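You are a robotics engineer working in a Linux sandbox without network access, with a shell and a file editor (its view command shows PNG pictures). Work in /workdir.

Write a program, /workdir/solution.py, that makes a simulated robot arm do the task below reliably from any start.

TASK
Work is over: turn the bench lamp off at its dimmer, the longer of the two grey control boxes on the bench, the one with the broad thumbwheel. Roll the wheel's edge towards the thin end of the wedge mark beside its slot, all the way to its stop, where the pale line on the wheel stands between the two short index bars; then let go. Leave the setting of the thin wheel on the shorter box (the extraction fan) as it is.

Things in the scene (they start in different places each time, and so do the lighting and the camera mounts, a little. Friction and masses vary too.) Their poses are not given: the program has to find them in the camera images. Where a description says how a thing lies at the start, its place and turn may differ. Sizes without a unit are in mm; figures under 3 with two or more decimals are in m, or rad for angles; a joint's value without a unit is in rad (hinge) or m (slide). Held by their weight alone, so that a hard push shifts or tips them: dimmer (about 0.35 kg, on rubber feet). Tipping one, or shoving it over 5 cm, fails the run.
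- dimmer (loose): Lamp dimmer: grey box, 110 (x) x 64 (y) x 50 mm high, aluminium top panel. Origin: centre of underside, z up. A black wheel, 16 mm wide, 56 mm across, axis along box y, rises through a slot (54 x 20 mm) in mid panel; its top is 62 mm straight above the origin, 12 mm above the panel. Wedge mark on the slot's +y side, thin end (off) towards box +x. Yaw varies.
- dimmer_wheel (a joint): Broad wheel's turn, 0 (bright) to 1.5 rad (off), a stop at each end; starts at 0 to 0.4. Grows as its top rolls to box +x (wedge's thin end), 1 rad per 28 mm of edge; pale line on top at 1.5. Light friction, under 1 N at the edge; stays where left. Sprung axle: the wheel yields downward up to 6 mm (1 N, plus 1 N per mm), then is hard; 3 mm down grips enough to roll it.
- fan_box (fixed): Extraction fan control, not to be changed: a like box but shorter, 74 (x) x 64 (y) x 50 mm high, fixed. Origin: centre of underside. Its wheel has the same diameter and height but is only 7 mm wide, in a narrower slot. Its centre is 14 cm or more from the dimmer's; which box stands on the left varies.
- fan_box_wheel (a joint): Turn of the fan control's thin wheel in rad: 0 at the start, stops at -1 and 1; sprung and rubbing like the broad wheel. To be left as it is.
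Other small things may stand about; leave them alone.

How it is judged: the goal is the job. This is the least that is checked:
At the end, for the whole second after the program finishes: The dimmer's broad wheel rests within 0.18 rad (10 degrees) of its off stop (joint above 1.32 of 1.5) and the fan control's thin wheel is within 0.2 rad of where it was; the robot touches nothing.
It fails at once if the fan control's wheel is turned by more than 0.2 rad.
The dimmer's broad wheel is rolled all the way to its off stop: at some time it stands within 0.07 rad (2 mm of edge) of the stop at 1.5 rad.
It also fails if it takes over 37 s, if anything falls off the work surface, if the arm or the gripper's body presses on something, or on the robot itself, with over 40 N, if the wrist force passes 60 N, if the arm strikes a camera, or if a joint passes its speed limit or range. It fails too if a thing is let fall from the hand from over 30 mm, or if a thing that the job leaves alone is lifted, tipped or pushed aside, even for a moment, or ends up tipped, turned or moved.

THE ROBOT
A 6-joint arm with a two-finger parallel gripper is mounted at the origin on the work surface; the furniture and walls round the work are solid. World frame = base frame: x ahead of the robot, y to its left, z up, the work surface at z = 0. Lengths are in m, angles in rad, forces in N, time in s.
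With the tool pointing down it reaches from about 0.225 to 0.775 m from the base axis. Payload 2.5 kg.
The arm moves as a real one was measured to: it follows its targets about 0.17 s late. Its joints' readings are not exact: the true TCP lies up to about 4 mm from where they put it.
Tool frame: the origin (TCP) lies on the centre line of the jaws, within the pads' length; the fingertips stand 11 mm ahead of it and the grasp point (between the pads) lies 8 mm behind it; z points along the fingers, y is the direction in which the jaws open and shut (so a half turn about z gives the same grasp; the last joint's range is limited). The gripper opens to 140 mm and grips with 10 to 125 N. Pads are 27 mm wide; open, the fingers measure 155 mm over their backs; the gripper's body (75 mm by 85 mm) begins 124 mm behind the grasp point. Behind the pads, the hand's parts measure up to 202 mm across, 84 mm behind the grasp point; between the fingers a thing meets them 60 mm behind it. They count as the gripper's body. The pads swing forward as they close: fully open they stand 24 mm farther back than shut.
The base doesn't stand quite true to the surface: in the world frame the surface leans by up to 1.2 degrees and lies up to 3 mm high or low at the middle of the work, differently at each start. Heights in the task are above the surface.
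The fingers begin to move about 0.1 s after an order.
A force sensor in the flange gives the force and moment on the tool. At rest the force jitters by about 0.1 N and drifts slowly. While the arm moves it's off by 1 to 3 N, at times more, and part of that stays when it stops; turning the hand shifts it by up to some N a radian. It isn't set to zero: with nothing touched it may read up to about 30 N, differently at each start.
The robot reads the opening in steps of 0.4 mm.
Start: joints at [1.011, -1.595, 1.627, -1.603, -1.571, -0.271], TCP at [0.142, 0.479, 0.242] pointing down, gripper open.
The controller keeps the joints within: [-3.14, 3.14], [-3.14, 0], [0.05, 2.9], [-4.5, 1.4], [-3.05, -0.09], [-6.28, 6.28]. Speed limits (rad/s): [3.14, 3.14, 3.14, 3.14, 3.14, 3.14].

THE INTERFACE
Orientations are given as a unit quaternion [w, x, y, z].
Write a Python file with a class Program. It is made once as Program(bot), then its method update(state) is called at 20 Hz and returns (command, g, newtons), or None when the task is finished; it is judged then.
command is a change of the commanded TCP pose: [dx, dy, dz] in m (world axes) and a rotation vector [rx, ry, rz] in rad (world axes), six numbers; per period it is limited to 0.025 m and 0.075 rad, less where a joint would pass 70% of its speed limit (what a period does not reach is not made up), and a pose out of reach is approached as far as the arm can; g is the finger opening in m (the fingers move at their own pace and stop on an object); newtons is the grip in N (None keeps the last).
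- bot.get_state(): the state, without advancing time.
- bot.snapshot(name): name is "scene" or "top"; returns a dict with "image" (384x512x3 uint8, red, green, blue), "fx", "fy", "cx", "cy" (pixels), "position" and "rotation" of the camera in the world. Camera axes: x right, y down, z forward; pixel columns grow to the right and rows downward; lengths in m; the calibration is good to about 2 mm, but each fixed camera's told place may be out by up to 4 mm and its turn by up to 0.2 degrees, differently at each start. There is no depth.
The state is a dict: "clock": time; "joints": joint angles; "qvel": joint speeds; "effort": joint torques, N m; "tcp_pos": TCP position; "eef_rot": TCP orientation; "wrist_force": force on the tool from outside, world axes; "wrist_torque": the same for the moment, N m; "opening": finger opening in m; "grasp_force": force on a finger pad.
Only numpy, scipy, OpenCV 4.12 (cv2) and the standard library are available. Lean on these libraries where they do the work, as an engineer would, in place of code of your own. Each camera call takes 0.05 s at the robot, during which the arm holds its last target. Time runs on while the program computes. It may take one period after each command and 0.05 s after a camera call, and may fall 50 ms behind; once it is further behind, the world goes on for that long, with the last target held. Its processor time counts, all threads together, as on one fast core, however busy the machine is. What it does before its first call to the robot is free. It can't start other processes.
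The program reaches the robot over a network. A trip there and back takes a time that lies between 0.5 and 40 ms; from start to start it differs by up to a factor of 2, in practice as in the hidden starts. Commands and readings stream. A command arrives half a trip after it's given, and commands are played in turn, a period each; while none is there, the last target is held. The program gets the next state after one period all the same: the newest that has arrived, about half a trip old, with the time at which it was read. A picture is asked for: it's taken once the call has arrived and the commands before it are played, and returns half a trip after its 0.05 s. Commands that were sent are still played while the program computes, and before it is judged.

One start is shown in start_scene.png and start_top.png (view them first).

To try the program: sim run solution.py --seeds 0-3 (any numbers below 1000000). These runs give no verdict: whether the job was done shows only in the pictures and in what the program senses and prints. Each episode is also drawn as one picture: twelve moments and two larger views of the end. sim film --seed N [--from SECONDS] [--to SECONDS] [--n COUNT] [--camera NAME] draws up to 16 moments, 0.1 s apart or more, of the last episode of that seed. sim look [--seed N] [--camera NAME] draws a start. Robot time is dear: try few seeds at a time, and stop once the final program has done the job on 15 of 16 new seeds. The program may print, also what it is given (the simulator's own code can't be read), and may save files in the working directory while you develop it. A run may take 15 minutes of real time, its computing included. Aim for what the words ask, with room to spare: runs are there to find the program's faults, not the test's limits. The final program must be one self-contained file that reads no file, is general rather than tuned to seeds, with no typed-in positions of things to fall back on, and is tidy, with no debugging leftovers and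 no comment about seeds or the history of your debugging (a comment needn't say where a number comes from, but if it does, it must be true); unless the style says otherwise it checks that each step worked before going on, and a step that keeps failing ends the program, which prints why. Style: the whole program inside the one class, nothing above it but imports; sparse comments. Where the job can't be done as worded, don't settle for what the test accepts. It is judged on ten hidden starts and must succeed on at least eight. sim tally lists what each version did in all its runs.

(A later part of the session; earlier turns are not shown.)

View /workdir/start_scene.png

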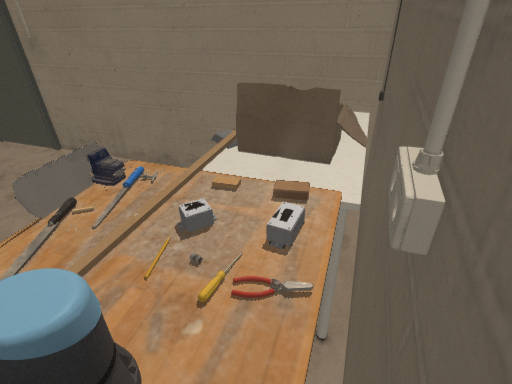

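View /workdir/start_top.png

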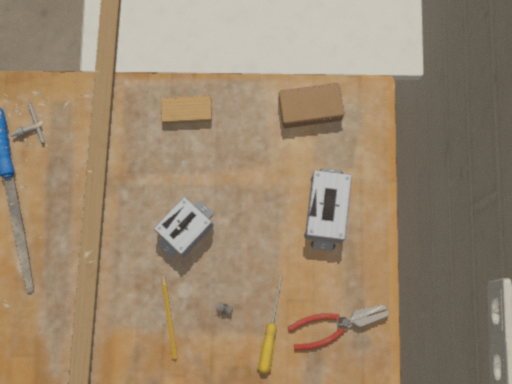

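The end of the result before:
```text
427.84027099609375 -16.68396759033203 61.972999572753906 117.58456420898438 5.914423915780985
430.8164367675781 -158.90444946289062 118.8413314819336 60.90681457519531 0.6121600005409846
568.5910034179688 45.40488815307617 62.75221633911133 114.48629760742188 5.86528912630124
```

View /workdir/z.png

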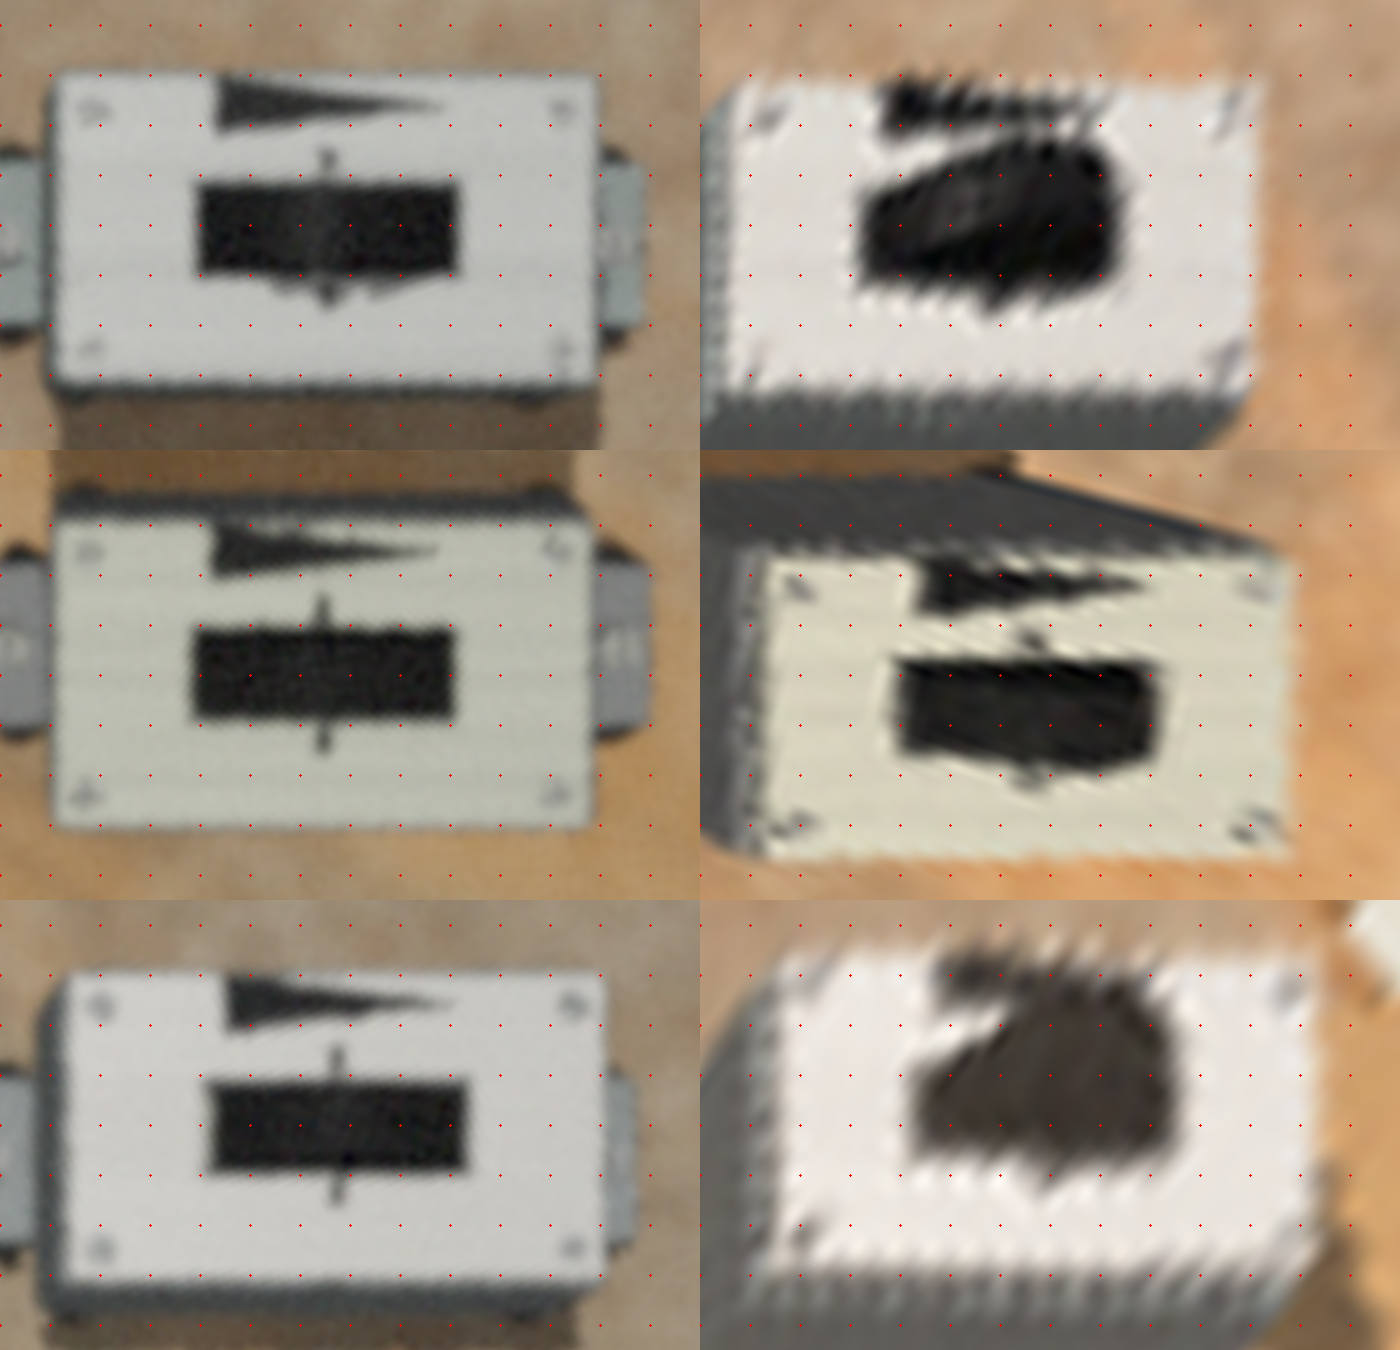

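```bash
cd /workdir; cat > solution.py <<'E'
import cv2
import numpy as np
from scipy.spatial.transform import Rotation


class Program:
    """Rolls the dimmer's wheel to its off stop with the tips of the shut fingers."""

    class Failure(Exception):
        pass

    DT = 0.05
    PANEL_Z = 0.050
    WHEEL_TOP = 0.062
    RADIUS = 0.028
    TIP = 0.011
    PRESS = 4.2
    STROKE = 0.024
    OVERTRAVEL = 0.003
    LINE_TOLERANCE = 0.045

    def __init__(self, bot):
        cv2.setNumThreads(1)
        self.bot = bot
        self.state = bot.get_state()
        self.target = np.array(self.state["tcp_pos"])
        self.target_rot = self.rotation(self.state["eef_rot"])
        self.panel = self.draw_panel()
        self.steps = self.job()

    def update(self, state):
        self.state = state
        command = next(self.steps, None)
        return None if command is None else (command, 0.0, 30.0)

    def job(self):
        try:
            yield from self.turn_off()
        except self.Failure as failure:
            print("Giving up:", failure)
            yield from self.rise()

    def turn_off(self):
        self.locate(self.bot.snapshot("top"))
        self.touch_z = None
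        length = self.STROKE
        for _ in range(3):
            yield from self.stroke(length)
            yield from self.stand_aside()
            view = self.bot.snapshot("top")
            self.locate(view)
            angle = self.line_angle(view)
            print("line", angle, self.centre, self.yaw, self.state["clock"])
            if angle is not None and angle > -self.LINE_TOLERANCE:
                return
            length = self.STROKE if angle is None else min(self.STROKE, -angle * self.RADIUS + self.OVERTRAVEL)
        raise self.Failure("the wheel did not reach its stop")

    # Vision

    @staticmethod
    def rotation(quaternion):
        return Rotation.from_quat(np.roll(quaternion, -1))

    @staticmethod
    def draw_panel():
        """The dimmer's panel, 104 x 58 mm of it at 0.25 mm a pixel, x to the right and y down."""
        x, y = np.meshgrid(np.arange(-51.875, 52, 0.25), np.arange(-28.875, 29, 0.25))
        slot = (abs(x) < 26.5) & (abs(y) < 9.5)
        bars = (abs(x) < 0.8) & (abs(y) < 16)
        wedge = (x > -22) & (abs(y - 25) < (24 - x) * 0.12)
        return cv2.GaussianBlur(1 - (slot | bars | wedge).astype(np.float32), (0, 0), 4)

    def projection(self, view):
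        lens = np.array([[view["fx"], 0, view["cx"]], [0, view["fy"], view["cy"]], [0, 0, 1]])
        to_camera = self.rotation(view["rotation"]).inv().as_matrix()
        return lens @ to_camera @ np.c_[np.eye(3), -np.asarray(view["position"])]

    def rectify(self, view, grey, centre, yaw, size, scale):
        """The plane of the panel about centre, and the map from its pixels to world x, y."""
        axes = scale * np.array([[np.cos(yaw), -np.sin(yaw)], [np.sin(yaw), np.cos(yaw)]])
        to_world = np.c_[axes, centre - axes @ (np.array(size) - 1) / 2]
        homography = self.projection(view) @ np.r_[to_world, [[0, 0, self.PANEL_Z], [0, 0, 1]]]
        flags = cv2.INTER_LINEAR | cv2.WARP_INVERSE_MAP
        return cv2.warpPerspective(grey, homography, size, flags=flags, borderMode=cv2.BORDER_REFLECT), to_world

    def search(self, view, grey):
        """Coarse place and yaw of the best match for the panel in the whole picture."""
        plane = self.projection(view) @ np.array([[1, 0, 0], [0, 1, 0], [0, 0, self.PANEL_Z], [0, 0, 1]])
        middle = np.linalg.solve(plane, [view["cx"], view["cy"], 1])
        template = cv2.resize(self.panel, (52, 29), interpolation=cv2.INTER_AREA)
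        matches = []
        for yaw in np.radians(np.arange(0, 360, 8)):
            image, to_world = self.rectify(view, grey, middle[:2] / middle[2], yaw, (384, 384), 0.002)
            _, score, _, (u, v) = cv2.minMaxLoc(cv2.matchTemplate(image, template, cv2.TM_CCOEFF_NORMED))
            matches.append((score, to_world @ [u + 25.5, v + 14, 1], yaw))
        return max(matches, key=lambda match: match[0])[1:]

    def locate(self, view):
        grey = view["image"][..., 2].astype(np.float32)
        centre, yaw = self.search(view, grey)
        template = cv2.resize(self.panel, (208, 116), interpolation=cv2.INTER_AREA)
        image, to_world = self.rectify(view, grey, centre, yaw, (268, 176), 0.0005)
        warp = np.float32([[1, 0, 30], [0, 1, 30]])
        try:
            score, warp = cv2.findTransformECC(template, image, warp, cv2.MOTION_EUCLIDEAN,
                                               (cv2.TERM_CRITERIA_COUNT | cv2.TERM_CRITERIA_EPS, 40, 1e-5), None, 3)
        except cv2.error:
            score = 0.0
        self.score = score
        if score < 0.85:
            raise self.Failure("the dimmer's panel is not to be seen")
        self.centre = to_world @ np.r_[warp @ [103.5, 57.5, 1], 1]
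        self.yaw = yaw + np.arctan2(warp[1, 0], warp[0, 0])

    def line_angle(self, view):
        """Angle of the pale line from the wheel's top, negative short of the stop; None if unseen."""
        angles = np.arange(-0.85, 0.4, 0.005)
        a, y = np.meshgrid(angles, np.linspace(-0.004, 0.004, 9))
        local = np.stack([self.RADIUS * np.sin(a), y, self.WHEEL_TOP + self.RADIUS * (np.cos(a) - 1)], -1)
        world = Rotation.from_euler("z", self.yaw).apply(local.reshape(-1, 3)) + np.r_[self.centre, 0]
        pixels = cv2.perspectiveTransform(world.reshape(*a.shape, 3), self.projection(view))
        grey = cv2.cvtColor(view["image"], cv2.COLOR_RGB2GRAY).astype(np.float32)
        profile = cv2.remap(grey, pixels.astype(np.float32), None, cv2.INTER_LINEAR).mean(0)
        profile -= np.median(profile)
        self.profile = profile
        peak = profile.argmax()
        if profile[peak] < 30:
            return None
        weights = np.maximum(profile - profile[peak] / 2, 0) * (abs(angles - angles[peak]) < 0.15)
        return float(np.average(angles, weights=weights))

    # Motion

    def step(self, position, rotation=None):
        rotation = self.target_rot if rotation is None else rotation
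        command = np.r_[position - self.target, (rotation * self.target_rot.inv()).as_rotvec()]
        self.target, self.target_rot = np.array(position), rotation
        return command

    def wait(self, seconds):
        for _ in range(round(seconds / self.DT)):
            yield np.zeros(6)

    def mean_force(self, count=4):
        readings = []
        for _ in range(count):
            yield np.zeros(6)
            readings.append(self.state["wrist_force"])
        return np.mean(readings, axis=0)

    def move(self, goal, speed, turn=0.0):
        """Smooth straight move, with a turn about the vertical; speed is the mean speed."""
        start, start_rot = self.target, self.target_rot
        seconds = max(np.linalg.norm(goal - start) / speed, abs(turn) / 0.85, 0.3)
        for t in np.linspace(0, 1, int(np.ceil(seconds / self.DT)) + 1)[1:]:
            s = (1 - np.cos(np.pi * t)) / 2
            yield self.step(start + s * (goal - start), Rotation.from_euler("z", s * turn) * start_rot)

    def rise(self):
        clear = self.WHEEL_TOP + self.TIP + 0.06
        if self.target[2] < clear:
            yield from self.move(self.target + [0, 0, 0.008], 0.02)
            yield from self.move(np.r_[self.target[:2], clear], 0.15)

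    def stand_aside(self):
        yield from self.rise()
        yield from self.move(Rotation.from_euler("z", 0.6).apply(self.target), 0.25)
        yield from self.wait(0.3)

    def stroke(self, length):
        along = np.array([np.cos(self.yaw), np.sin(self.yaw), 0])
        start = np.r_[self.centre, self.WHEEL_TOP + self.TIP] - along * length / 2
        tool_x = self.target_rot.apply([1, 0, 0])
        turn = (self.yaw - np.arctan2(tool_x[1], tool_x[0]) + np.pi / 2) % np.pi - np.pi / 2
        yield from self.move(start + [0, 0, 0.06], 0.25, turn)
        hover = start[2] + 0.014 if self.touch_z is None else self.touch_z + 0.004
        yield from self.move(np.r_[start[:2], hover], 0.08)
        yield from self.wait(0.4)
        self.phase = "zero"
        zero = yield from self.mean_force()
        self.phase = "down"
        while self.state["wrist_force"][2] - zero[2] < 1.5:
            if self.target[2] < start[2] - 0.014:
                raise self.Failure("the fingers did not meet the wheel")
            yield self.step(self.target - [0, 0, 0.006 * self.DT])
        self.phase = "press"
        for _ in range(3):
            yield from self.wait(0.3)
            force = (yield from self.mean_force())[2] - zero[2]
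            if abs(force - self.PRESS) < 0.4:
                break
            yield from self.move(self.target + [0, 0, np.clip(force - self.PRESS, -2, 2) * 0.001], 0.01)
        self.touch_z = self.target[2] + (self.PRESS - 1) * 0.001
        self.phase = "roll"
        yield from self.move(self.target + along * length, 0.012)
        yield from self.wait(0.4)
        self.phase = "up"
E
cat > devtail.py <<'E'

import pickle,time
_P=Program
class Program(_P):
    def __init__(s,bot):
        s.log=[];s.views=[];s.phase='';s.name='d/run_%d.pkl'%time.time_ns()
        class B:
            get_state=staticmethod(bot.get_state)
            def snapshot(_,n):
                v=bot.snapshot(n);s.views.append(v);return v
        super().__init__(B())
    def update(s,st):
        r=super().update(st)
        g=s.steps;names=[]
        while g is not None and hasattr(g,'gi_code'): names.append(g.gi_code.co_name);g=g.gi_yieldfrom
        s.log.append(dict(st,target=s.target.copy(),phase=s.phase,stack=names,yaw=getattr(s,'yaw',0),centre=getattr(s,'centre',np.zeros(2))))
        if r is None:
            pickle.dump((s.log,s.views),open(s.name,'wb'));print(s.name)
        return r
E
cat > vt.py <<'E'
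import pickle,glob,cv2,numpy as np,time
from solution import Program
d=pickle.load(open(sorted(glob.glob('d/cap*'))[0],'rb'))
class B:
    def get_state(s): return d['st']
p=Program(B())
out=[]
for f in ['start_top.png']+[f'pics/look_{i}.png' for i in range(1,31)]:
    v=dict(d['top'],image=cv2.imread(f)[...,::-1].copy());t=time.time()
    try:p.locate(v)
    except Exception as e: print('FAIL',e)
    print(f,round(p.score,3),p.centre.round(3),round(np.degrees(p.yaw)),p.line_angle(v),p.profile.max().round(),round(time.time()-t,2))
E
python3 vt.py
```

```text
start_top.png 0.99 [ 0.487 -0.166] 351 None 5.0 0.14
pics/look_1.png 0.99 [ 0.436 -0.157] 34 None 6.0 0.14
pics/look_2.png 0.98 [ 0.423 -0.016] 339 None 18.0 0.15
pics/look_3.png 0.985 [ 0.485 -0.198] 2 None 21.0 0.14
pics/look_4.png 0.991 [0.488 0.043] 5 None 13.0 0.14
pics/look_5.png 0.981 [ 0.403 -0.203] 331 None 17.0 0.14
pics/look_6.png 0.992 [0.534 0.062] 350 None 7.0 0.14
pics/look_7.png 0.988 [ 0.476 -0.122] 343 None 10.0 0.14
pics/look_8.png 0.989 [0.42  0.041] 30 None 14.0 0.14
pics/look_9.png 0.985 [ 0.397 -0.238] 3 None 15.0 0.14
pics/look_10.png 0.988 [0.487 0.15 ] 2 None 5.0 0.14
pics/look_11.png 0.98 [0.516 0.02 ] 339 None 5.0 0.14
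pics/look_12.png 0.979 [ 0.515 -0.231] 353 None 23.0 0.14
pics/look_13.png 0.988 [ 0.54 -0.14] 2 None 10.0 0.14
pics/look_14.png 0.988 [ 0.474 -0.17 ] 61 None 10.0 0.14
pics/look_15.png 0.989 [0.492 0.033] 352 None 9.0 0.15
pics/look_16.png 0.986 [ 0.513 -0.25 ] 347 None 12.0 0.16
pics/look_17.png 0.988 [0.54  0.001] 25 None 5.0 0.15
pics/look_18.png 0.986 [ 0.418 -0.224] 309 None 8.0 0.16
pics/look_19.png 0.983 [ 0.525 -0.151] 1 None 13.0 0.15
pics/look_20.png 0.956 [ 0.496 -0.156] 4 None 2.0 0.16
pics/look_21.png 0.989 [0.508 0.094] 343 None 5.0 0.15
pics/look_22.png 0.982 [ 0.416 -0.205] -2 None 15.0 0.16
pics/look_23.png 0.972 [0.484 0.111] 346 None 8.0 0.16
pics/look_24.png 0.989 [ 0.515 -0.258] 13 None 10.0 0.16
pics/look_25.png 0.984 [ 0.49  -0.021] 344 None 10.0 0.15
pics/look_26.png 0.987 [0.499 0.007] 35 None 10.0 0.16
pics/look_27.png 0.983 [ 0.556 -0.135] 0 None 7.0 0.15
pics/look_28.png 0.99 [0.497 0.037] -1 None 15.0 0.15
pics/look_29.png 0.99 [ 0.429 -0.019] 2 None 6.0 0.14
pics/look_30.png 0.978 [ 0.494 -0.077] 34 None 9.0 0.14
```

```bash
cd /workdir; cat solution.py devtail.py > dev.py; sim run dev.py --seeds 0-1
cat > plot.py <<'E'
import pickle,sys,glob,numpy as np,cv2
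from solution import Program
fs=sorted(glob.glob('d/run*'))[-int(sys.argv[1]):]
rows=[]
for f in fs:
    log,views=pickle.load(open(f,'rb'))
    im=np.full((480,1800,3),255,np.uint8);T=max(log[-1]['clock'],1)
    X=lambda t:int(t/T*1790)
    for k in range(-6,11): cv2.line(im,(0,300-k*28),(1800,300-k*28),(225,)*3 if k else (120,)*3)
    for t in range(int(T)+1): cv2.line(im,(X(t),0),(X(t),480),(235,)*3);cv2.putText(im,str(t),(X(t),475),0,.4,(0,0,0))
    z=next(l for l in log if l['phase']=='zero')['wrist_force'];S=[];ph=''
    for l in log:
        a=np.array([np.cos(l['yaw']),np.sin(l['yaw']),0]);b=np.cross([0,0,1],a);F=l['wrist_force']-z
        S.append([F@a,F@b,F[2],(l['tcp_pos'][2]-.073)*500,(l['tcp_pos'][:2]-l['centre'])@a[:2]*250,(l['target'][2]-.073)*500])
        if l['phase']!=ph: ph=l['phase'];cv2.putText(im,ph,(X(l['clock']),15),0,.4,(0,0,0))
    S=np.clip(S,-7,11)
    for j,c in enumerate([(0,0,255),(0,170,0),(255,0,0),(0,0,0),(200,0,200),(150,150,150)]):
        cv2.polylines(im,[np.int32([[X(l['clock']),300-s*28] for l,s in zip(log,S[:,j])])],False,c,1,cv2.LINE_AA)
    rows.append(im)
cv2.imwrite('z.png',np.vstack(rows))
E
python3 plot.py 2; ls pics | grep -v look
```

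View /workdir/z.png

```text
seed 0: ran (22.47 s, 0.39 s of it while the program computed)
  peaks (forces smoothed over 0.04 s; joint_speed as a share of its limit): {'wrist_N': 4.74, 'joint_speed': 0.56}
  printed:
    line -0.25614397827168667 [0.56578632 0.04605346] 5.869497306437178 12.1167
    line 0.015592107740598373 [0.5680312  0.04517912] 5.8672732424707545 20.925
    d/run_1799221404989846257.pkl
seed 1: ran (23.44 s, 0.36 s of it while the program computed)
  peaks (forces smoothed over 0.04 s; joint_speed as a share of its limit): {'wrist_N': 4.65, 'joint_speed': 0.4}
  printed:
    line -0.647598295285469 [ 0.42626887 -0.16199674] 0.6124035982838115 12.6083
    line 0.012789820136678908 [ 0.42861842 -0.16069498] 0.6101963675072631 21.9167
    d/run_1799221404990248247.pkl
seed 0 drawn, picture: /workdir/pics/film_5_0.png
seed 1 drawn, picture: /workdir/pics/film_5_1.png
2 run
film_5_0.png
film_5_1.png
```

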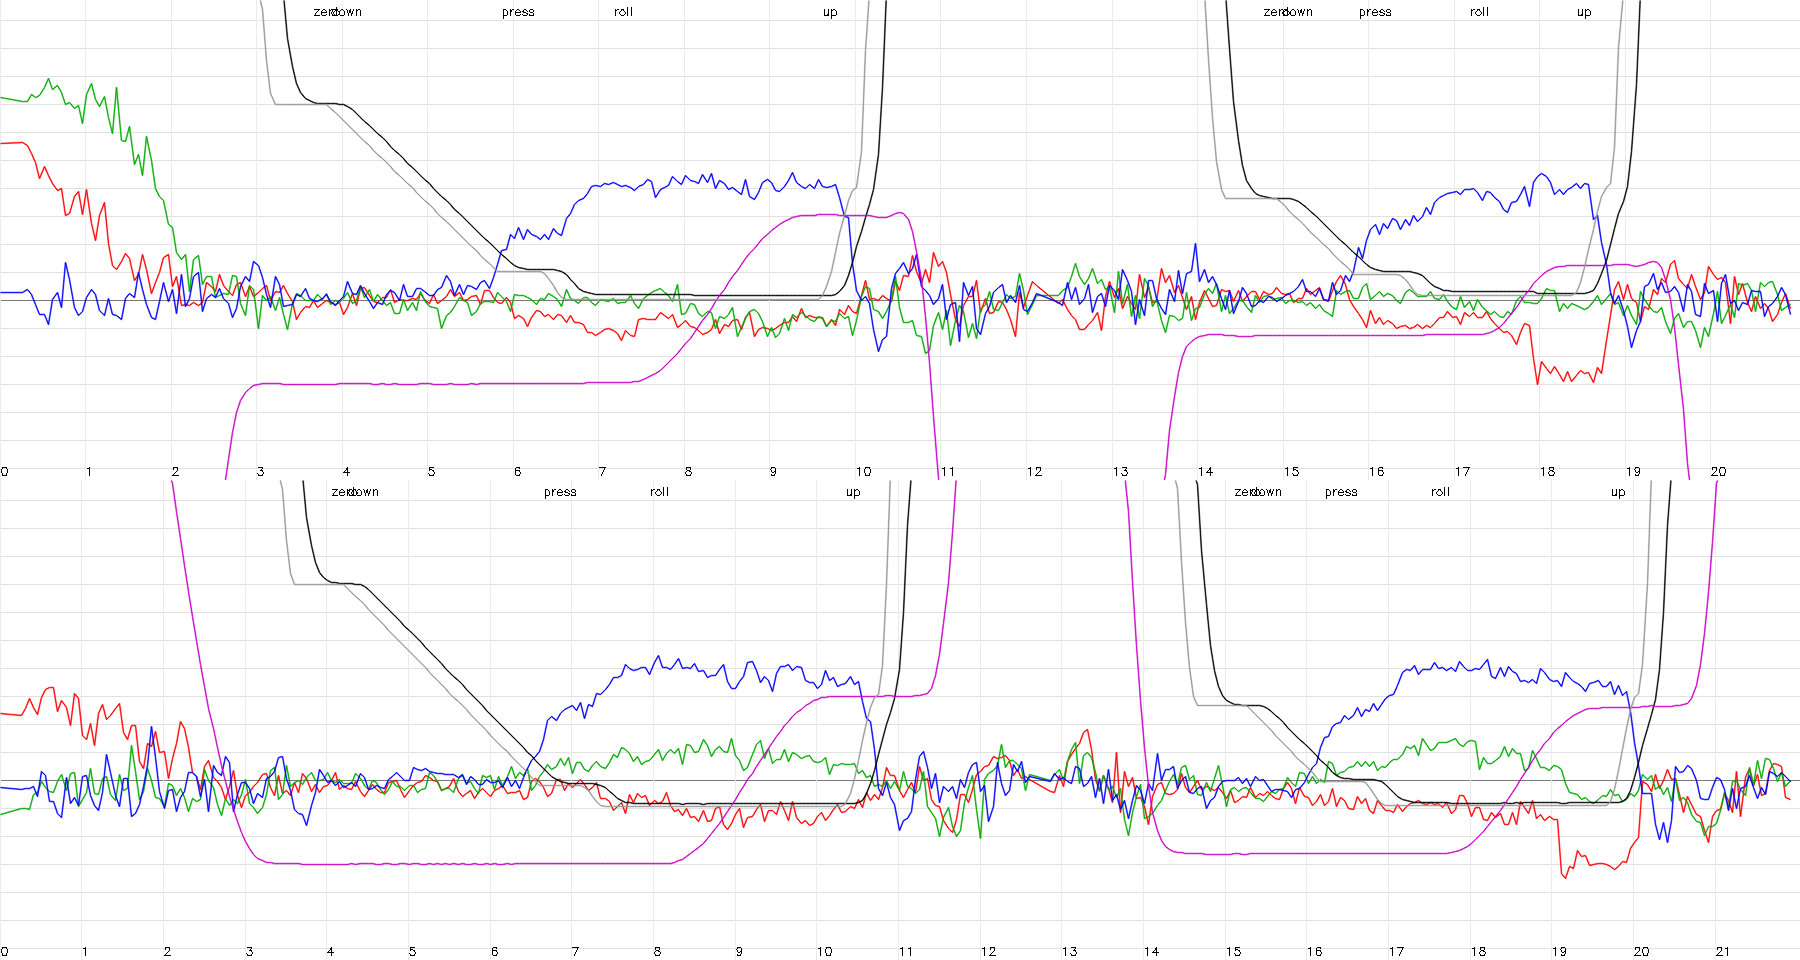

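View /workdir/pics/film_5_1.png

```bash
cd /workdir; cat > ends.py <<'E'
import pickle,sys,glob,numpy as np,cv2
from solution import Program
fs=sorted(glob.glob('d/run*'))[-int(sys.argv[1]):]
rows=[];full=[]
for f in fs:
    log,views=pickle.load(open(f,'rb'))
    class B:
        def get_state(s): return log[0]
    p=Program(B());r=[];cs=[]
    for v in [views[0],views[1],views[-1]]:
        p.locate(v);cs.append(np.r_[p.centre*1000,np.degrees(p.yaw)]);r.append(p.rectify(v,v['image'],p.centre,p.yaw,(300,190),.0004)[0][::-1])
    print(f,len(views),'shift',(cs[-1]-cs[0]).round(1),'first',(cs[1]-cs[0]).round(1))
    rows.append(np.hstack(r));full.append(views[-1]['image'])
if len(rows)%2: rows.append(rows[0]*0)
cv2.imwrite('e.png',np.vstack([np.hstack(rows[i:i+2]) for i in range(0,len(rows),2)])[...,::-1])
cv2.imwrite('f.png',np.hstack(full[:4])[...,::-1])
E
python3 ends.py 2
```

View /workdir/e.png

View /workdir/f.png

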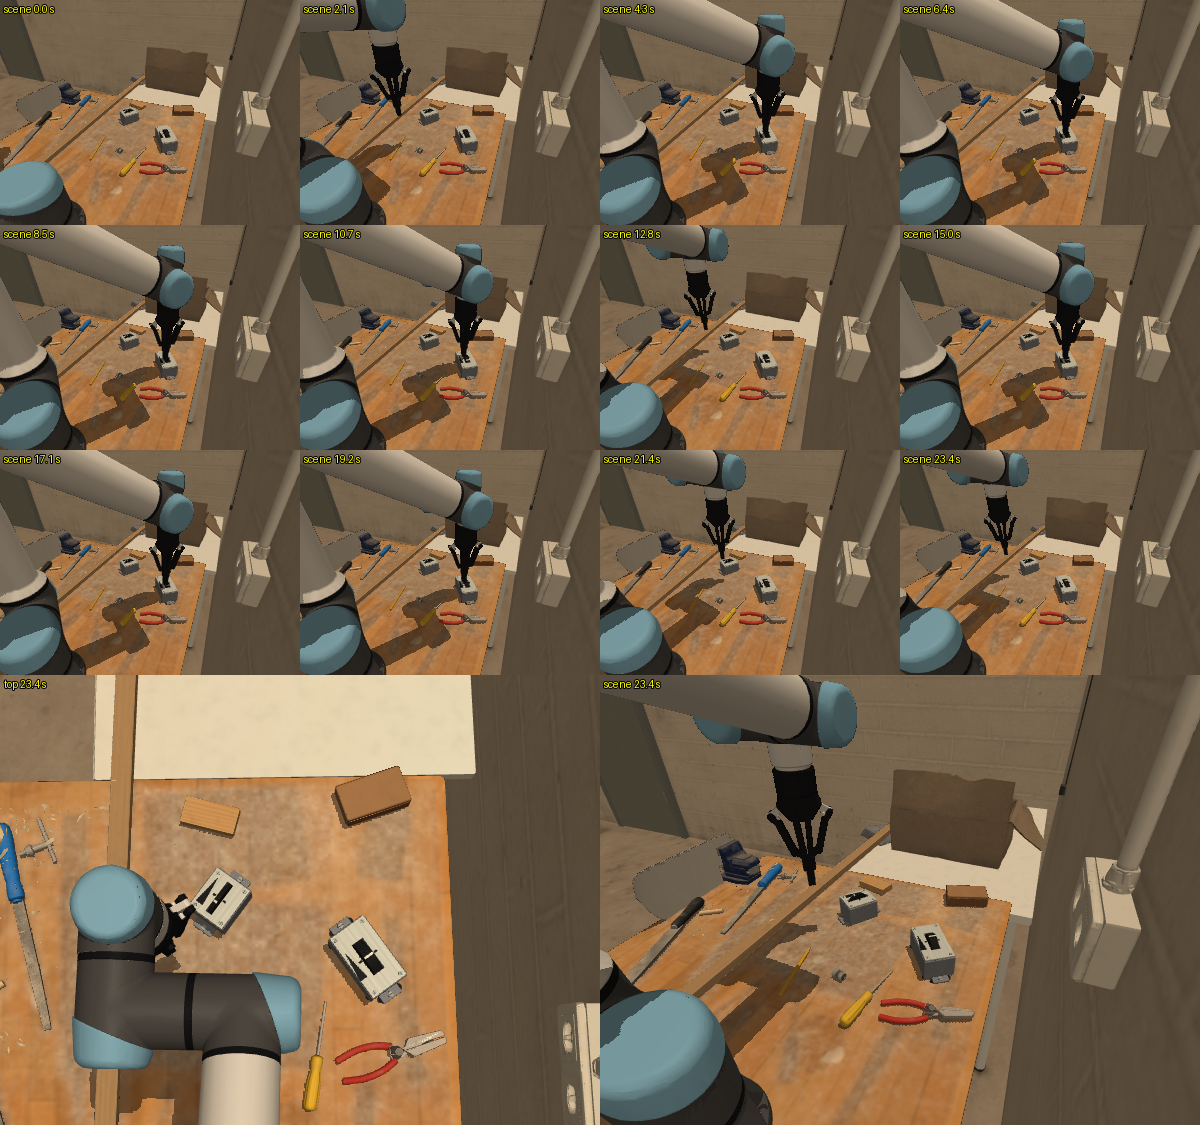

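```text
d/run_1799221404989846257.pkl 3 shift [ 2.  -0.8 -0.2] first [-0.3  0.  -0. ]
d/run_1799221404990248247.pkl 3 shift [ 2.3  1.3 -0.2] first [-0.  -0.  -0.1]
```

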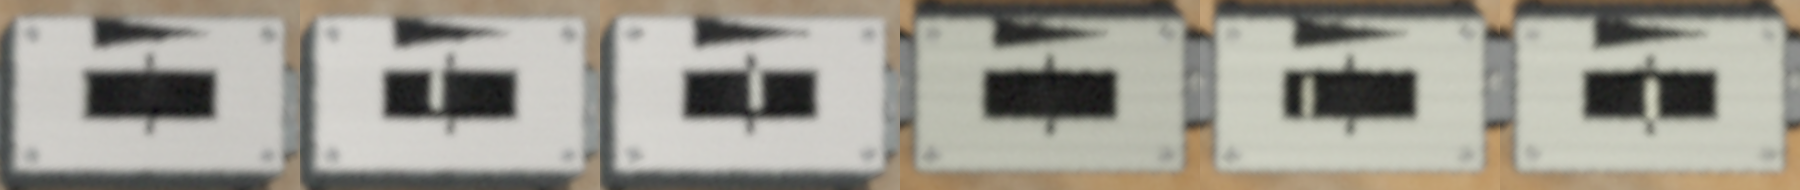

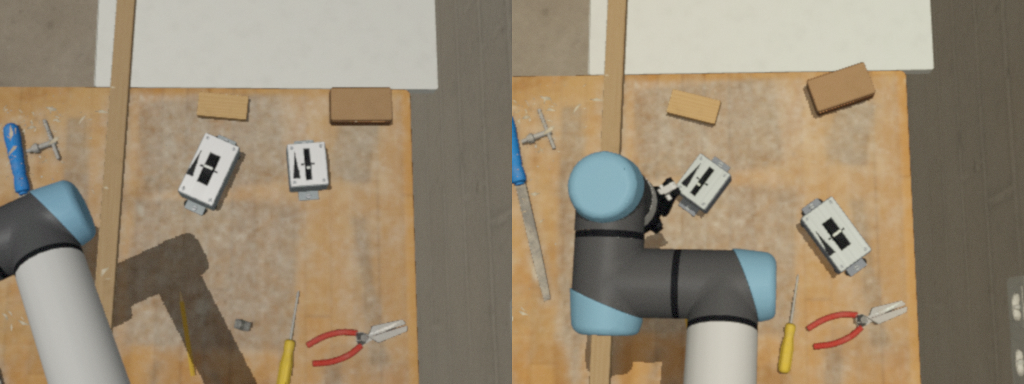

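```bash
cd /workdir; cat > solution.py <<'E'
import cv2
import numpy as np
from scipy.spatial.transform import Rotation


class Program:
    """Rolls the dimmer's wheel to its off stop with the tips of the shut fingers.

    The first stroke is too short to reach the stop. The pale line then shows how much is left,
    so the next stroke barely passes the stop and does not drag the loose box far.
    """

    class Failure(Exception):
        pass

    DT = 0.05
    PANEL_Z = 0.050
    WHEEL_TOP = 0.062
    RADIUS = 0.028
    PRELOAD = 1.0
    SPRING = 1000.0
    TOUCH_Z = WHEEL_TOP + 0.011  # TCP height with the fingertips on the wheel
    HEIGHT_DOUBT = 0.014
    CLEAR_Z = TOUCH_Z + 0.06
    PRESS = 4.2
    MAX_FORCE = 12.0
    STROKE = 0.024
    OVERTRAVEL = 0.0015
    LINE_TOLERANCE = 0.03

    def __init__(self, bot):
        cv2.setNumThreads(1)
        self.panel = self.draw_panel()
        self.bot = bot
        self.state = bot.get_state()
        self.adopt_pose()
        self.centre = self.yaw = None
        self.hover_z = self.TOUCH_Z + self.HEIGHT_DOUBT
        self.steps = self.job()

    def update(self, state):
        self.state = state
        command = next(self.steps, None)
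        return None if command is None else (command, 0.0, 30.0)

    def job(self):
        try:
            yield from self.turn_off()
        except self.Failure as failure:
            print("Giving up:", failure)
            yield from self.rise()

    def turn_off(self):
        self.look()
        length = self.STROKE
        for _ in range(3):
            yield from self.stroke(length)
            yield from self.stand_aside()
            angle = self.line_angle(self.look())
            if angle is None:
                print("The pale line is still hidden.")
                length = self.STROKE
                continue
            print(f"The pale line stands {angle:+.3f} rad from the index bars.")
            if angle > -self.LINE_TOLERANCE:
                print("The lamp is off.")
                return
            length = min(self.STROKE, self.OVERTRAVEL - angle * self.RADIUS)
        raise self.Failure("the wheel did not reach its stop")

    # Vision

    def look(self):
        """Updates the dimmer's place and yaw from a new picture, and returns that picture."""
        for _ in range(3):
            view = self.bot.snapshot("top")
            marks = self.flatten(view["image"])
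            score, centre, yaw = self.refine(view, marks, *self.search(view, marks))
            if score > 0.85:
                self.centre, self.yaw = centre, yaw
                return view
        raise self.Failure("the dimmer's panel is not to be seen")

    @staticmethod
    def draw_panel():
        """The middle 104 x 58 mm of the dimmer's panel, 0.25 mm a pixel; columns are x, rows y."""
        x, y = np.meshgrid(np.arange(-51.875, 52, 0.25), np.arange(-28.875, 29, 0.25))
        slot = (abs(x) < 26.5) & (abs(y) < 9.5)
        bars = (abs(x) < 0.8) & (abs(y) < 16)
        wedge = (x > -22) & (abs(y - 25) < (24 - x) * 0.12)
        return cv2.GaussianBlur(1 - (slot | bars | wedge).astype(np.float32), (0, 0), 4)

    @staticmethod
    def flatten(image):
        """Brightness as a share of the surroundings', which removes broad shadows."""
        grey = cv2.cvtColor(image, cv2.COLOR_RGB2GRAY).astype(np.float32)
        kernel = cv2.getStructuringElement(cv2.MORPH_ELLIPSE, (19, 19))
        return grey / (cv2.morphologyEx(grey, cv2.MORPH_CLOSE, kernel) + 1)

    def projection(self, view):
        lens = np.array([[view["fx"], 0, view["cx"]], [0, view["fy"], view["cy"]], [0, 0, 1]])
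        to_camera = self.rotation(view["rotation"]).inv().as_matrix()
        return lens @ to_camera @ np.c_[np.eye(3), -np.asarray(view["position"])]

    def panel_homography(self, view):
        return self.projection(view) @ np.array([[1, 0, 0], [0, 1, 0], [0, 0, self.PANEL_Z], [0, 0, 1]])

    def rectify(self, view, image, centre, yaw, size, scale):
        """The panel's plane about centre, and the map from its pixels to world x, y."""
        axes = scale * Rotation.from_euler("z", yaw).as_matrix()[:2, :2]
        to_world = np.c_[axes, centre - axes @ (np.array(size) - 1) / 2]
        homography = self.panel_homography(view) @ np.r_[to_world, [[0, 0, 1]]]
        flags = cv2.INTER_LINEAR | cv2.WARP_INVERSE_MAP
        return cv2.warpPerspective(image, homography, size, flags=flags, borderValue=1), to_world

    def search(self, view, marks):
        """Coarse place and yaw of the best match for the panel."""
        middle = np.linalg.solve(self.panel_homography(view), [view["cx"], view["cy"], 1])
        template = cv2.resize(self.panel, (52, 29), interpolation=cv2.INTER_AREA)
        matches = []
        for yaw in np.radians(np.arange(-180, 180, 6)):
            image, to_world = self.rectify(view, marks, middle[:2] / middle[2], yaw, (384, 384), 0.002)
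            misfit, _, (u, v), _ = cv2.minMaxLoc(cv2.matchTemplate(image, template, cv2.TM_SQDIFF))
            matches.append((misfit, to_world @ [u + 25.5, v + 14, 1], yaw))
        return min(matches, key=lambda match: match[0])[1:]

    def refine(self, view, marks, centre, yaw):
        template = cv2.resize(self.panel, (208, 116), interpolation=cv2.INTER_AREA)
        image, to_world = self.rectify(view, marks, centre, yaw, (268, 176), 0.0005)
        warp = np.float32([[1, 0, 30], [0, 1, 30]])
        criteria = (cv2.TERM_CRITERIA_COUNT | cv2.TERM_CRITERIA_EPS, 40, 1e-5)
        try:
            score, warp = cv2.findTransformECC(template, image, warp, cv2.MOTION_EUCLIDEAN, criteria, None, 3)
        except cv2.error:
            return 0.0, centre, yaw
        return score, to_world @ np.r_[warp @ [103.5, 57.5, 1], 1], yaw + np.arctan2(warp[1, 0], warp[0, 0])

    def line_angle(self, view):
        """Angle of the pale line from the wheel's top, negative short of the stop; None if unseen."""
        angles = np.arange(-0.85, 0.4, 0.005)
        a, y = np.meshgrid(angles, np.linspace(-0.004, 0.004, 9))
        rim = np.stack([self.RADIUS * np.sin(a), y, self.WHEEL_TOP + self.RADIUS * (np.cos(a) - 1)], -1)
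        world = Rotation.from_euler("z", self.yaw).apply(rim.reshape(-1, 3)) + np.r_[self.centre, 0]
        pixels = cv2.perspectiveTransform(world.reshape(rim.shape), self.projection(view))
        profile = cv2.remap(self.flatten(view["image"]), pixels.astype(np.float32), None, cv2.INTER_LINEAR).mean(0)
        profile -= np.median(profile)
        peak = profile.argmax()
        if profile[peak] < 0.22:
            return None
        weights = np.maximum(profile - profile[peak] / 2, 0) * (abs(angles - angles[peak]) < 0.15)
        return float(np.average(angles, weights=weights))

    # Work on the wheel

    def stroke(self, length):
        along = np.array([np.cos(self.yaw), np.sin(self.yaw), 0])
        yield from self.hover(self.centre - along[:2] * length / 2)
        zero = yield from self.mean_force()
        yield from self.press(zero)
        for command in self.move(self.target + along * length, 0.012):
            yield command
            if np.linalg.norm(self.state["wrist_force"] - zero) > self.MAX_FORCE:
                raise self.Failure("the fingers caught on something while rolling")
        yield from self.wait(0.4)

    def hover(self, place):
        """Brings the shut fingers just above the wheel, the pads' width along its edge."""
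        tool_x = self.target_rot.apply([1, 0, 0])
        heading = np.arctan2(tool_x[1], tool_x[0])
        heading += (self.yaw - heading + np.pi / 2) % np.pi - np.pi / 2
        rotation = Rotation.from_euler("xz", [np.pi, heading])
        goal = np.r_[place, self.hover_z]
        yield from self.move(np.r_[place, self.CLEAR_Z], 0.27, rotation)
        for _ in range(3):
            yield from self.move(goal, 0.08, rotation)
            yield from self.wait(0.4)
            askew = (self.rotation(self.state["eef_rot"]) * rotation.inv()).magnitude()
            off = np.linalg.norm(self.state["tcp_pos"] - goal)
            if off < 0.0015 and askew < 0.02 and self.state["opening"] < 0.004:
                return
            yield from self.wait(0.2)
            self.adopt_pose()
        raise self.Failure("the shut fingers did not arrive above the wheel")

    def press(self, zero):
        """Lowers the fingertips until the sprung axle bears the wanted force."""
        force = 0.0
        for _ in range(6):
            if force < self.PRELOAD:
                yield from self.feel_down(zero)
            else:
                rise = np.clip((force - self.PRESS) / self.SPRING, -0.002, 0.002)
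                yield from self.move(self.target + [0, 0, rise], 0.01)
            yield from self.wait(0.3)
            force = (yield from self.mean_force())[2] - zero[2]
            if abs(force - self.PRESS) < 0.6:
                self.hover_z = self.target[2] + 0.007
                return
        raise self.Failure("the wheel did not yield as a sprung wheel should")

    def feel_down(self, zero):
        while self.target[2] > self.TOUCH_Z - self.HEIGHT_DOUBT:
            yield self.step(self.target - [0, 0, 0.006 * self.DT], self.target_rot)
            if self.state["wrist_force"][2] - zero[2] > self.PRELOAD + 0.5:
                return
        raise self.Failure("the fingers did not meet the wheel")

    def rise(self):
        if self.target[2] < self.CLEAR_Z:
            yield from self.move(self.target + [0, 0, 0.008], 0.02)
            yield from self.move(np.r_[self.target[:2], self.CLEAR_Z], 0.15)

    def stand_aside(self):
        """Swings the arm out of the top camera's view of the dimmer."""
        yield from self.rise()
        yield from self.move(Rotation.from_euler("z", 0.75).apply(self.target) + [0, 0, 0.08], 0.27)
        yield from self.wait(0.2)

    # Motion

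    @staticmethod
    def rotation(quaternion):
        return Rotation.from_quat(np.roll(quaternion, -1))

    def adopt_pose(self):
        self.target = np.array(self.state["tcp_pos"])
        self.target_rot = self.rotation(self.state["eef_rot"])

    def step(self, position, rotation):
        command = np.r_[position - self.target, (rotation * self.target_rot.inv()).as_rotvec()]
        self.target, self.target_rot = position, rotation
        return command

    def move(self, goal, mean_speed, rotation=None):
        start, start_rot = self.target, self.target_rot
        turn = np.zeros(3) if rotation is None else (rotation * start_rot.inv()).as_rotvec()
        seconds = max(np.linalg.norm(goal - start) / mean_speed, np.linalg.norm(turn) / 0.6, 0.3)
        for t in np.linspace(0, 1, int(np.ceil(seconds / self.DT)) + 1)[1:]:
            share = (1 - np.cos(np.pi * t)) / 2
            yield self.step(start + share * (goal - start), Rotation.from_rotvec(share * turn) * start_rot)

    def wait(self, seconds):
        for _ in range(round(seconds / self.DT)):
            yield np.zeros(6)

    def mean_force(self):
        readings = []
        for command in self.wait(0.2):
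            yield command
            readings.append(self.state["wrist_force"])
        return np.mean(readings, axis=0)
E
cat > vt.py <<'E'
import pickle,glob,cv2,numpy as np,time
from solution import Program
d=pickle.load(open(sorted(glob.glob('d/cap*'))[0],'rb'))
class B:
    def get_state(s): return d['st']
p=Program(B());rng=np.random.default_rng(0)
V=[dict(d['top'],image=cv2.imread(f)[...,::-1].copy()) for f in ['start_top.png']+[f'pics/look_{i}.png' for i in range(1,31)]]
for f in sorted(glob.glob('d/run*')): V+=pickle.load(open(f,'rb'))[1]
def go(v):
    m=p.flatten(v['image']);s,p.centre,p.yaw=p.refine(v,m,*p.search(v,m));return s,p.centre,p.yaw,p.line_angle(v)
for v in V:
    t=time.time();s,c,y,a=go(v);t=time.time()-t
    u=p.panel_homography(v)@np.r_[c,1];u=u[:2]/u[2];X,Y=np.meshgrid(np.arange(512),np.arange(384));o=[]
    for k in range(3):
        th=rng.uniform(0,6.3);sh=cv2.GaussianBlur(np.where((X-u[0])*np.cos(th)+(Y-u[1])*np.sin(th)>rng.uniform(-20,20),.5,1),(0,0),.8)
        s2,c2,y2,a2=go(dict(v,image=(v['image']*sh[...,None]).astype(np.uint8)))
        o.append('%.2f %.1fmm %.0f %s'%(s2,np.linalg.norm(c2-c)*1e3,np.degrees(y2-y),a2 and round(a2,3)))
    print(round(s,3),c.round(3),round(np.degrees(y)),a and round(a,3),round(t,2),o)
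E
python3 vt.py
```

```text
0.989 [ 0.487 -0.166] -9 None 0.17 ['0.98 0.3mm -0 None', '0.99 0.0mm 0 None', '0.99 0.2mm -0 None']
0.989 [ 0.436 -0.157] 34 None 0.15 ['0.99 0.0mm 0 None', '0.99 0.0mm 0 None', '0.99 0.1mm -0 None']
0.978 [ 0.423 -0.016] -21 None 0.17 ['0.98 0.0mm -0 None', '0.98 0.3mm -0 None', '0.97 0.1mm -0 -0.101']
0.98 [ 0.485 -0.198] 2 None 0.16 ['0.98 0.1mm -0 None', '0.97 0.1mm 0 None', '0.97 0.1mm 0 None']
0.989 [0.488 0.043] 5 None 0.16 ['0.99 0.1mm 0 None', '0.99 0.0mm -0 None', '0.99 0.0mm 0 None']
0.977 [ 0.403 -0.203] -29 None 0.16 ['0.97 0.2mm -0 None', '0.97 0.2mm -0 None', '0.97 0.2mm 1 None']
0.99 [0.534 0.062] -10 None 0.16 ['0.97 0.2mm -1 None', '0.98 0.5mm 1 None', '0.99 0.2mm -0 None']
0.985 [ 0.476 -0.122] -17 None 0.16 ['0.98 0.2mm -0 None', '0.98 0.0mm 0 None', '0.98 0.0mm 0 None']
0.984 [0.42  0.041] 30 None 0.17 ['0.98 0.2mm -0 None', '0.98 0.2mm 0 None', '0.98 0.2mm 0 None']
0.983 [ 0.397 -0.238] 3 None 0.17 ['0.98 0.1mm 0 None', '0.98 0.0mm 0 None', '0.98 0.0mm -0 None']
0.987 [0.487 0.15 ] 2 None 0.17 ['0.99 0.1mm 0 None', '0.97 0.2mm 1 None', '0.98 0.1mm -0 -0.395']
0.98 [0.516 0.02 ] -21 None 0.18 ['0.98 0.0mm 0 None', '0.98 0.2mm 0 None', '0.98 0.0mm 0 None']
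0.977 [ 0.515 -0.231] -7 None 0.18 ['0.97 0.0mm -0 None', '0.96 0.5mm 0 None', '0.98 0.0mm 0 None']
0.985 [ 0.54 -0.14] 2 None 0.18 ['0.96 0.7mm -0 None', '0.98 0.1mm 0 -0.17', '0.98 0.1mm -0 None']
0.986 [ 0.474 -0.17 ] 61 None 0.18 ['0.98 0.1mm -0 None', '0.99 0.0mm 0 None', '0.98 0.1mm 0 None']
0.983 [0.492 0.033] -8 None 0.18 ['0.98 0.0mm 0 None', '0.98 0.0mm 0 None', '0.98 0.0mm -0 None']
0.984 [ 0.513 -0.25 ] -13 None 0.18 ['0.98 0.0mm -0 None', '0.98 0.1mm 0 None', '0.98 0.0mm 0 None']
0.985 [0.54  0.001] 24 None 0.18 ['0.98 0.0mm -0 None', '0.97 0.1mm -0 -0.078', '0.96 0.1mm 0 None']
0.985 [ 0.418 -0.224] -51 None 0.18 ['0.98 0.1mm 0 None', '0.98 0.0mm -0 None', '0.98 0.0mm 0 None']
0.981 [ 0.525 -0.151] 1 None 0.17 ['0.97 0.1mm 0 None', '0.98 0.3mm -0 None', '0.98 0.3mm -0 None']
0.954 [ 0.496 -0.156] 4 None 0.16 ['0.92 0.1mm -0 0.302', '0.92 0.9mm 0 None', '0.95 0.0mm 0 None']
0.987 [0.508 0.094] -18 None 0.17 ['0.98 0.4mm 0 None', '0.97 0.3mm -0 None', '0.93 0.5mm 1 None']
0.979 [ 0.416 -0.205] -2 None 0.17 ['0.97 0.1mm -0 -0.029', '0.98 0.1mm -0 None', '0.98 0.0mm -0 None']
0.988 [0.484 0.111] -14 None 0.17 ['0.98 0.3mm 1 None', '0.98 0.4mm 0 None', '0.99 0.4mm -0 None']
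0.986 [ 0.515 -0.258] 13 None 0.18 ['0.97 0.1mm -0 None', '0.99 0.1mm -0 None', '0.98 0.2mm 0 None']
0.988 [ 0.49  -0.021] -16 None 0.17 ['0.98 0.4mm 1 None', '0.97 0.4mm 1 None', '0.98 0.2mm 0 None']
0.984 [0.499 0.007] 36 None 0.17 ['0.98 0.1mm 0 None', '0.98 0.2mm 0 None', '0.96 0.6mm -0 None']
0.982 [ 0.556 -0.135] 0 None 0.17 ['0.98 0.1mm 0 None', '0.98 0.1mm -0 None', '0.97 0.4mm -0 None']
0.986 [0.497 0.037] -1 None 0.16 ['0.98 0.1mm -0 None', '0.98 0.1mm -0 None', '0.99 0.2mm 0 None']
0.988 [ 0.429 -0.019] 2 None 0.16 ['0.99 0.1mm 0 None', '0.99 0.0mm -0 None', '0.99 0.1mm 0 None']
0.973 [ 0.495 -0.077] 34 None 0.16 ['0.97 0.0mm 0 None', '0.97 0.1mm 0 None', '0.97 0.4mm -0 None']
0.984 [0.566 0.046] -24 None 0.17 ['0.98 0.0mm 0 None', '0.97 0.3mm 0 None', '0.98 0.1mm 0 None']
0.96 [0.566 0.046] -24 -0.255 0.16 ['0.96 0.0mm -0 -0.255', '0.94 0.2mm -1 -0.241', '0.96 0.1mm 0 -0.254']
0.96 [0.568 0.045] -24 0.017 0.16 ['0.95 0.2mm -1 0.027', '0.96 0.2mm -0 0.026', '0.96 0.1mm -0 0.013']
0.987 [ 0.426 -0.162] 35 None 0.16 ['0.98 0.1mm 0 None', '0.99 0.1mm 0 None', '0.98 0.1mm 0 None']
0.969 [ 0.426 -0.162] 35 -0.647 0.17 ['0.97 0.0mm 0 -0.646', '0.96 0.0mm 0 -0.637', '0.97 0.1mm 0 -0.643']
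0.953 [ 0.429 -0.161] 35 0.014 0.16 ['0.94 0.3mm -0 0.009', '0.95 0.0mm 0 0.012', '0.94 0.2mm 0 0.014']
```

```bash
cd /workdir; python3 - <<'E'
s=open('solution.py').read()
s=s.replace('''        profile = cv2.remap(self.flatten(view["image"]), pixels.astype(np.float32), None, cv2.INTER_LINEAR).mean(0)
        profile -= np.median(profile)
        peak = profile.argmax()
        if profile[peak] < 0.22:
''','''        grey = cv2.cvtColor(view["image"], cv2.COLOR_RGB2GRAY).astype(np.float32)
        profile = white_tophat(cv2.remap(grey, pixels.astype(np.float32), None, cv2.INTER_LINEAR).mean(0), 61)
        peak = profile.argmax()
        if profile[peak] < 28:
''').replace("from scipy.spatial","from scipy.ndimage import white_tophat\nfrom scipy.spatial")
open('solution.py','w').write(s)
E
sed 's/        peak = profile.argmax()/        peak = profile.argmax(); self.pk=profile[peak]/' solution.py > sol_t.py
sed -e 's/from solution/from sol_t/' -e "s/'%.2f %.1fmm %.0f %s'%(s2,/'%d %.2f %.1fmm %.0f %s'%(p.pk,s2,/" -e 's/t=time.time()-t$/t=p.pk/' vt.py > vt2.py; python3 vt2.py | cut -d']' -f2-
```

```bash
cd /workdir; cat solution.py devtail.py > dev.py; sim run dev.py --seeds 9,14,18,20 || true; python3 plot.py 4; python3 ends.py 4
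```

```text
 -9 None 1.58 ['5 0.98 0.3mm -0 None', '0 0.99 0.0mm 0 None', '1 0.99 0.2mm -0 None']
 34 None 3.86 ['3 0.99 0.0mm 0 None', '3 0.99 0.0mm 0 None', '1 0.99 0.1mm -0 None']
 -21 None 10.37 ['5 0.98 0.0mm -0 None', '5 0.98 0.3mm -0 None', '11 0.97 0.1mm -0 None']
 2 None 10.38 ['4 0.98 0.1mm -0 None', '5 0.97 0.1mm 0 None', '10 0.97 0.1mm 0 None']
 5 None 9.43 ['3 0.99 0.1mm 0 None', '9 0.99 0.0mm -0 None', '9 0.99 0.0mm 0 None']
 -29 None 8.83 ['3 0.97 0.2mm -0 None', '8 0.97 0.2mm -0 None', '4 0.97 0.2mm 1 None']
 -10 None 3.45 ['3 0.97 0.2mm -1 None', '1 0.98 0.5mm 1 None', '1 0.99 0.2mm -0 None']
 -17 None 7.57 ['3 0.98 0.2mm -0 None', '7 0.98 0.0mm 0 None', '7 0.98 0.0mm 0 None']
 30 None 8.65 ['8 0.98 0.2mm -0 None', '4 0.98 0.2mm 0 None', '4 0.98 0.2mm 0 None']
 3 None 6.49 ['3 0.98 0.1mm 0 None', '6 0.98 0.0mm 0 None', '3 0.98 0.0mm -0 None']
 2 None 2.77 ['1 0.99 0.1mm 0 None', '2 0.97 0.2mm 1 None', '2 0.98 0.1mm -0 None']
 -21 None 3.16 ['3 0.98 0.0mm 0 None', '1 0.98 0.2mm 0 None', '3 0.98 0.0mm 0 None']
 -7 None 11.79 ['11 0.97 0.0mm -0 None', '6 0.96 0.5mm 0 None', '11 0.98 0.0mm 0 None']
 2 None 6.58 ['2 0.96 0.7mm -0 None', '9 0.98 0.1mm 0 None', '6 0.98 0.1mm -0 None']
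 61 None 4.82 ['4 0.98 0.1mm -0 None', '4 0.99 0.0mm 0 None', '4 0.98 0.1mm 0 None']
 -8 None 7.19 ['7 0.98 0.0mm 0 None', '7 0.98 0.0mm 0 None', '7 0.98 0.0mm -0 None']
 -13 None 7.21 ['7 0.98 0.0mm -0 None', '7 0.98 0.1mm 0 None', '3 0.98 0.0mm 0 None']
 24 None 2.7 ['2 0.98 0.0mm -0 None', '3 0.97 0.1mm -0 None', '2 0.96 0.1mm 0 None']
 -51 None 4.51 ['4 0.98 0.1mm 0 None', '2 0.98 0.0mm -0 None', '2 0.98 0.0mm 0 None']
 1 None 7.45 ['12 0.97 0.1mm 0 None', '3 0.98 0.3mm -0 None', '3 0.98 0.3mm -0 None']
 4 None 2.21 ['4 0.92 0.1mm -0 None', '1 0.92 0.9mm 0 None', '1 0.95 0.0mm 0 None']
 -18 None 2.97 ['8 0.98 0.4mm 0 None', '1 0.97 0.3mm -0 None', '1 0.93 0.5mm 1 None']
 -2 None 9.96 ['10 0.97 0.1mm -0 None', '4 0.98 0.1mm -0 None', '10 0.98 0.0mm -0 None']
 -14 None 3.64 ['1 0.98 0.3mm 1 None', '3 0.98 0.4mm 0 None', '1 0.99 0.4mm -0 None']
 13 None 7.18 ['7 0.97 0.1mm -0 None', '7 0.99 0.1mm -0 None', '7 0.98 0.2mm 0 None']
 -16 None 4.37 ['2 0.98 0.4mm 1 None', '4 0.97 0.4mm 1 None', '4 0.98 0.2mm 0 None']
 36 None 6.05 ['2 0.98 0.1mm 0 None', '2 0.98 0.2mm 0 None', '2 0.96 0.6mm -0 None']
 0 None 3.57 ['3 0.98 0.1mm 0 None', '3 0.98 0.1mm -0 None', '3 0.97 0.4mm -0 None']
 -1 None 7.22 ['6 0.98 0.1mm -0 None', '7 0.98 0.1mm -0 None', '3 0.99 0.2mm 0 None']
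 2 None 4.03 ['4 0.99 0.1mm 0 None', '4 0.99 0.0mm -0 None', '4 0.99 0.1mm 0 None']
 34 None 5.46 ['2 0.97 0.0mm 0 None', '5 0.97 0.1mm 0 None', '2 0.97 0.4mm -0 None']
 -24 None 4.49 ['4 0.98 0.0mm 0 None', '4 0.97 0.3mm 0 None', '4 0.98 0.1mm 0 None']
 -24 -0.256 128.88 ['64 0.96 0.0mm -0 -0.255', '128 0.94 0.2mm -1 -0.252', '127 0.96 0.1mm 0 -0.254']
 -24 0.017 129.76 ['129 0.95 0.2mm -1 0.019', '64 0.96 0.2mm -0 0.026', '65 0.96 0.1mm -0 0.013']
 35 None 3.02 ['3 0.98 0.1mm 0 None', '1 0.99 0.1mm 0 None', '3 0.98 0.1mm 0 None']
 35 -0.646 99.92 ['50 0.97 0.0mm 0 -0.645', '77 0.96 0.0mm 0 -0.618', '50 0.97 0.1mm 0 -0.643']
 35 0.013 138.01 ['76 0.94 0.3mm -0 0.007', '138 0.95 0.0mm 0 0.013', '69 0.94 0.2mm 0 0.014']
```

```text
seed 9: ran (25.18 s, 0.38 s of it while the program computed)
  peaks (forces smoothed over 0.04 s; joint_speed as a share of its limit): {'wrist_N': 4.87, 'joint_speed': 0.45}
  printed:
    The pale line stands -0.465 rad from the index bars.
    The pale line stands +0.015 rad from the index bars.
    The lamp is off.
    d/run_1799221567074323669.pkl
seed 14: ran (24.12 s, 0.41 s of it while the program computed)
  peaks (forces smoothed over 0.04 s; joint_speed as a share of its limit): {'wrist_N': 5.06, 'joint_speed': 0.38}
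  printed:
    The pale line stands -0.425 rad from the index bars.
    The pale line stands +0.003 rad from the index bars.
    The lamp is off.
    d/run_1799221567005560640.pkl
seed 18: ran (24.27 s, 0.38 s of it while the program computed)
  peaks (forces smoothed over 0.04 s; joint_speed as a share of its limit): {'wrist_N': 5.65, 'joint_speed': 0.62}
  printed:
    The pale line stands -0.591 rad from the index bars.
    The pale line stands +0.004 rad from the index bars.
    The lamp is off.
    d/run_1799221566900863865.pkl
seed 20: ran (23.96 s, 0.38 s of it while the program computed)
  peaks (forces smoothed over 0.04 s; joint_speed as a share of its limit): {'wrist_N': 5.53, 'joint_speed': 0.38}
  printed:
    The pale line stands -0.468 rad from the index bars.
    The pale line stands +0.004 rad from the index bars.
    The lamp is off.
    d/run_1799221566828976143.pkl
seed 9 drawn, picture: /workdir/pics/film_9_9.png
seed 14 drawn, picture: /workdir/pics/film_9_14.png
seed 18 drawn, picture: /workdir/pics/film_9_18.png
seed 20 drawn, picture: /workdir/pics/film_9_20.png
4 run
Traceback (most recent call last):
  File "/workdir/plot.py", line 11, in <module>
    z=next(l for l in log if l['phase']=='zero')['wrist_force'];S=[];ph=''
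      ~~~~^^^^^^^^^^^^^^^^^^^^^^^^^^^^^^^^^^^^^^
StopIteration
Traceback (most recent call last):
  File "/workdir/ends.py", line 11, in <module>
    p.locate(v);cs.append(np.r_[p.centre*1000,np.degrees(p.yaw)]);r.append(p.rectify(v,v['image'],p.centre,p.yaw,(300,190),.0004)[0][::-1])
    ^^^^^^^^
AttributeError: 'Program' object has no attribute 'locate'
```

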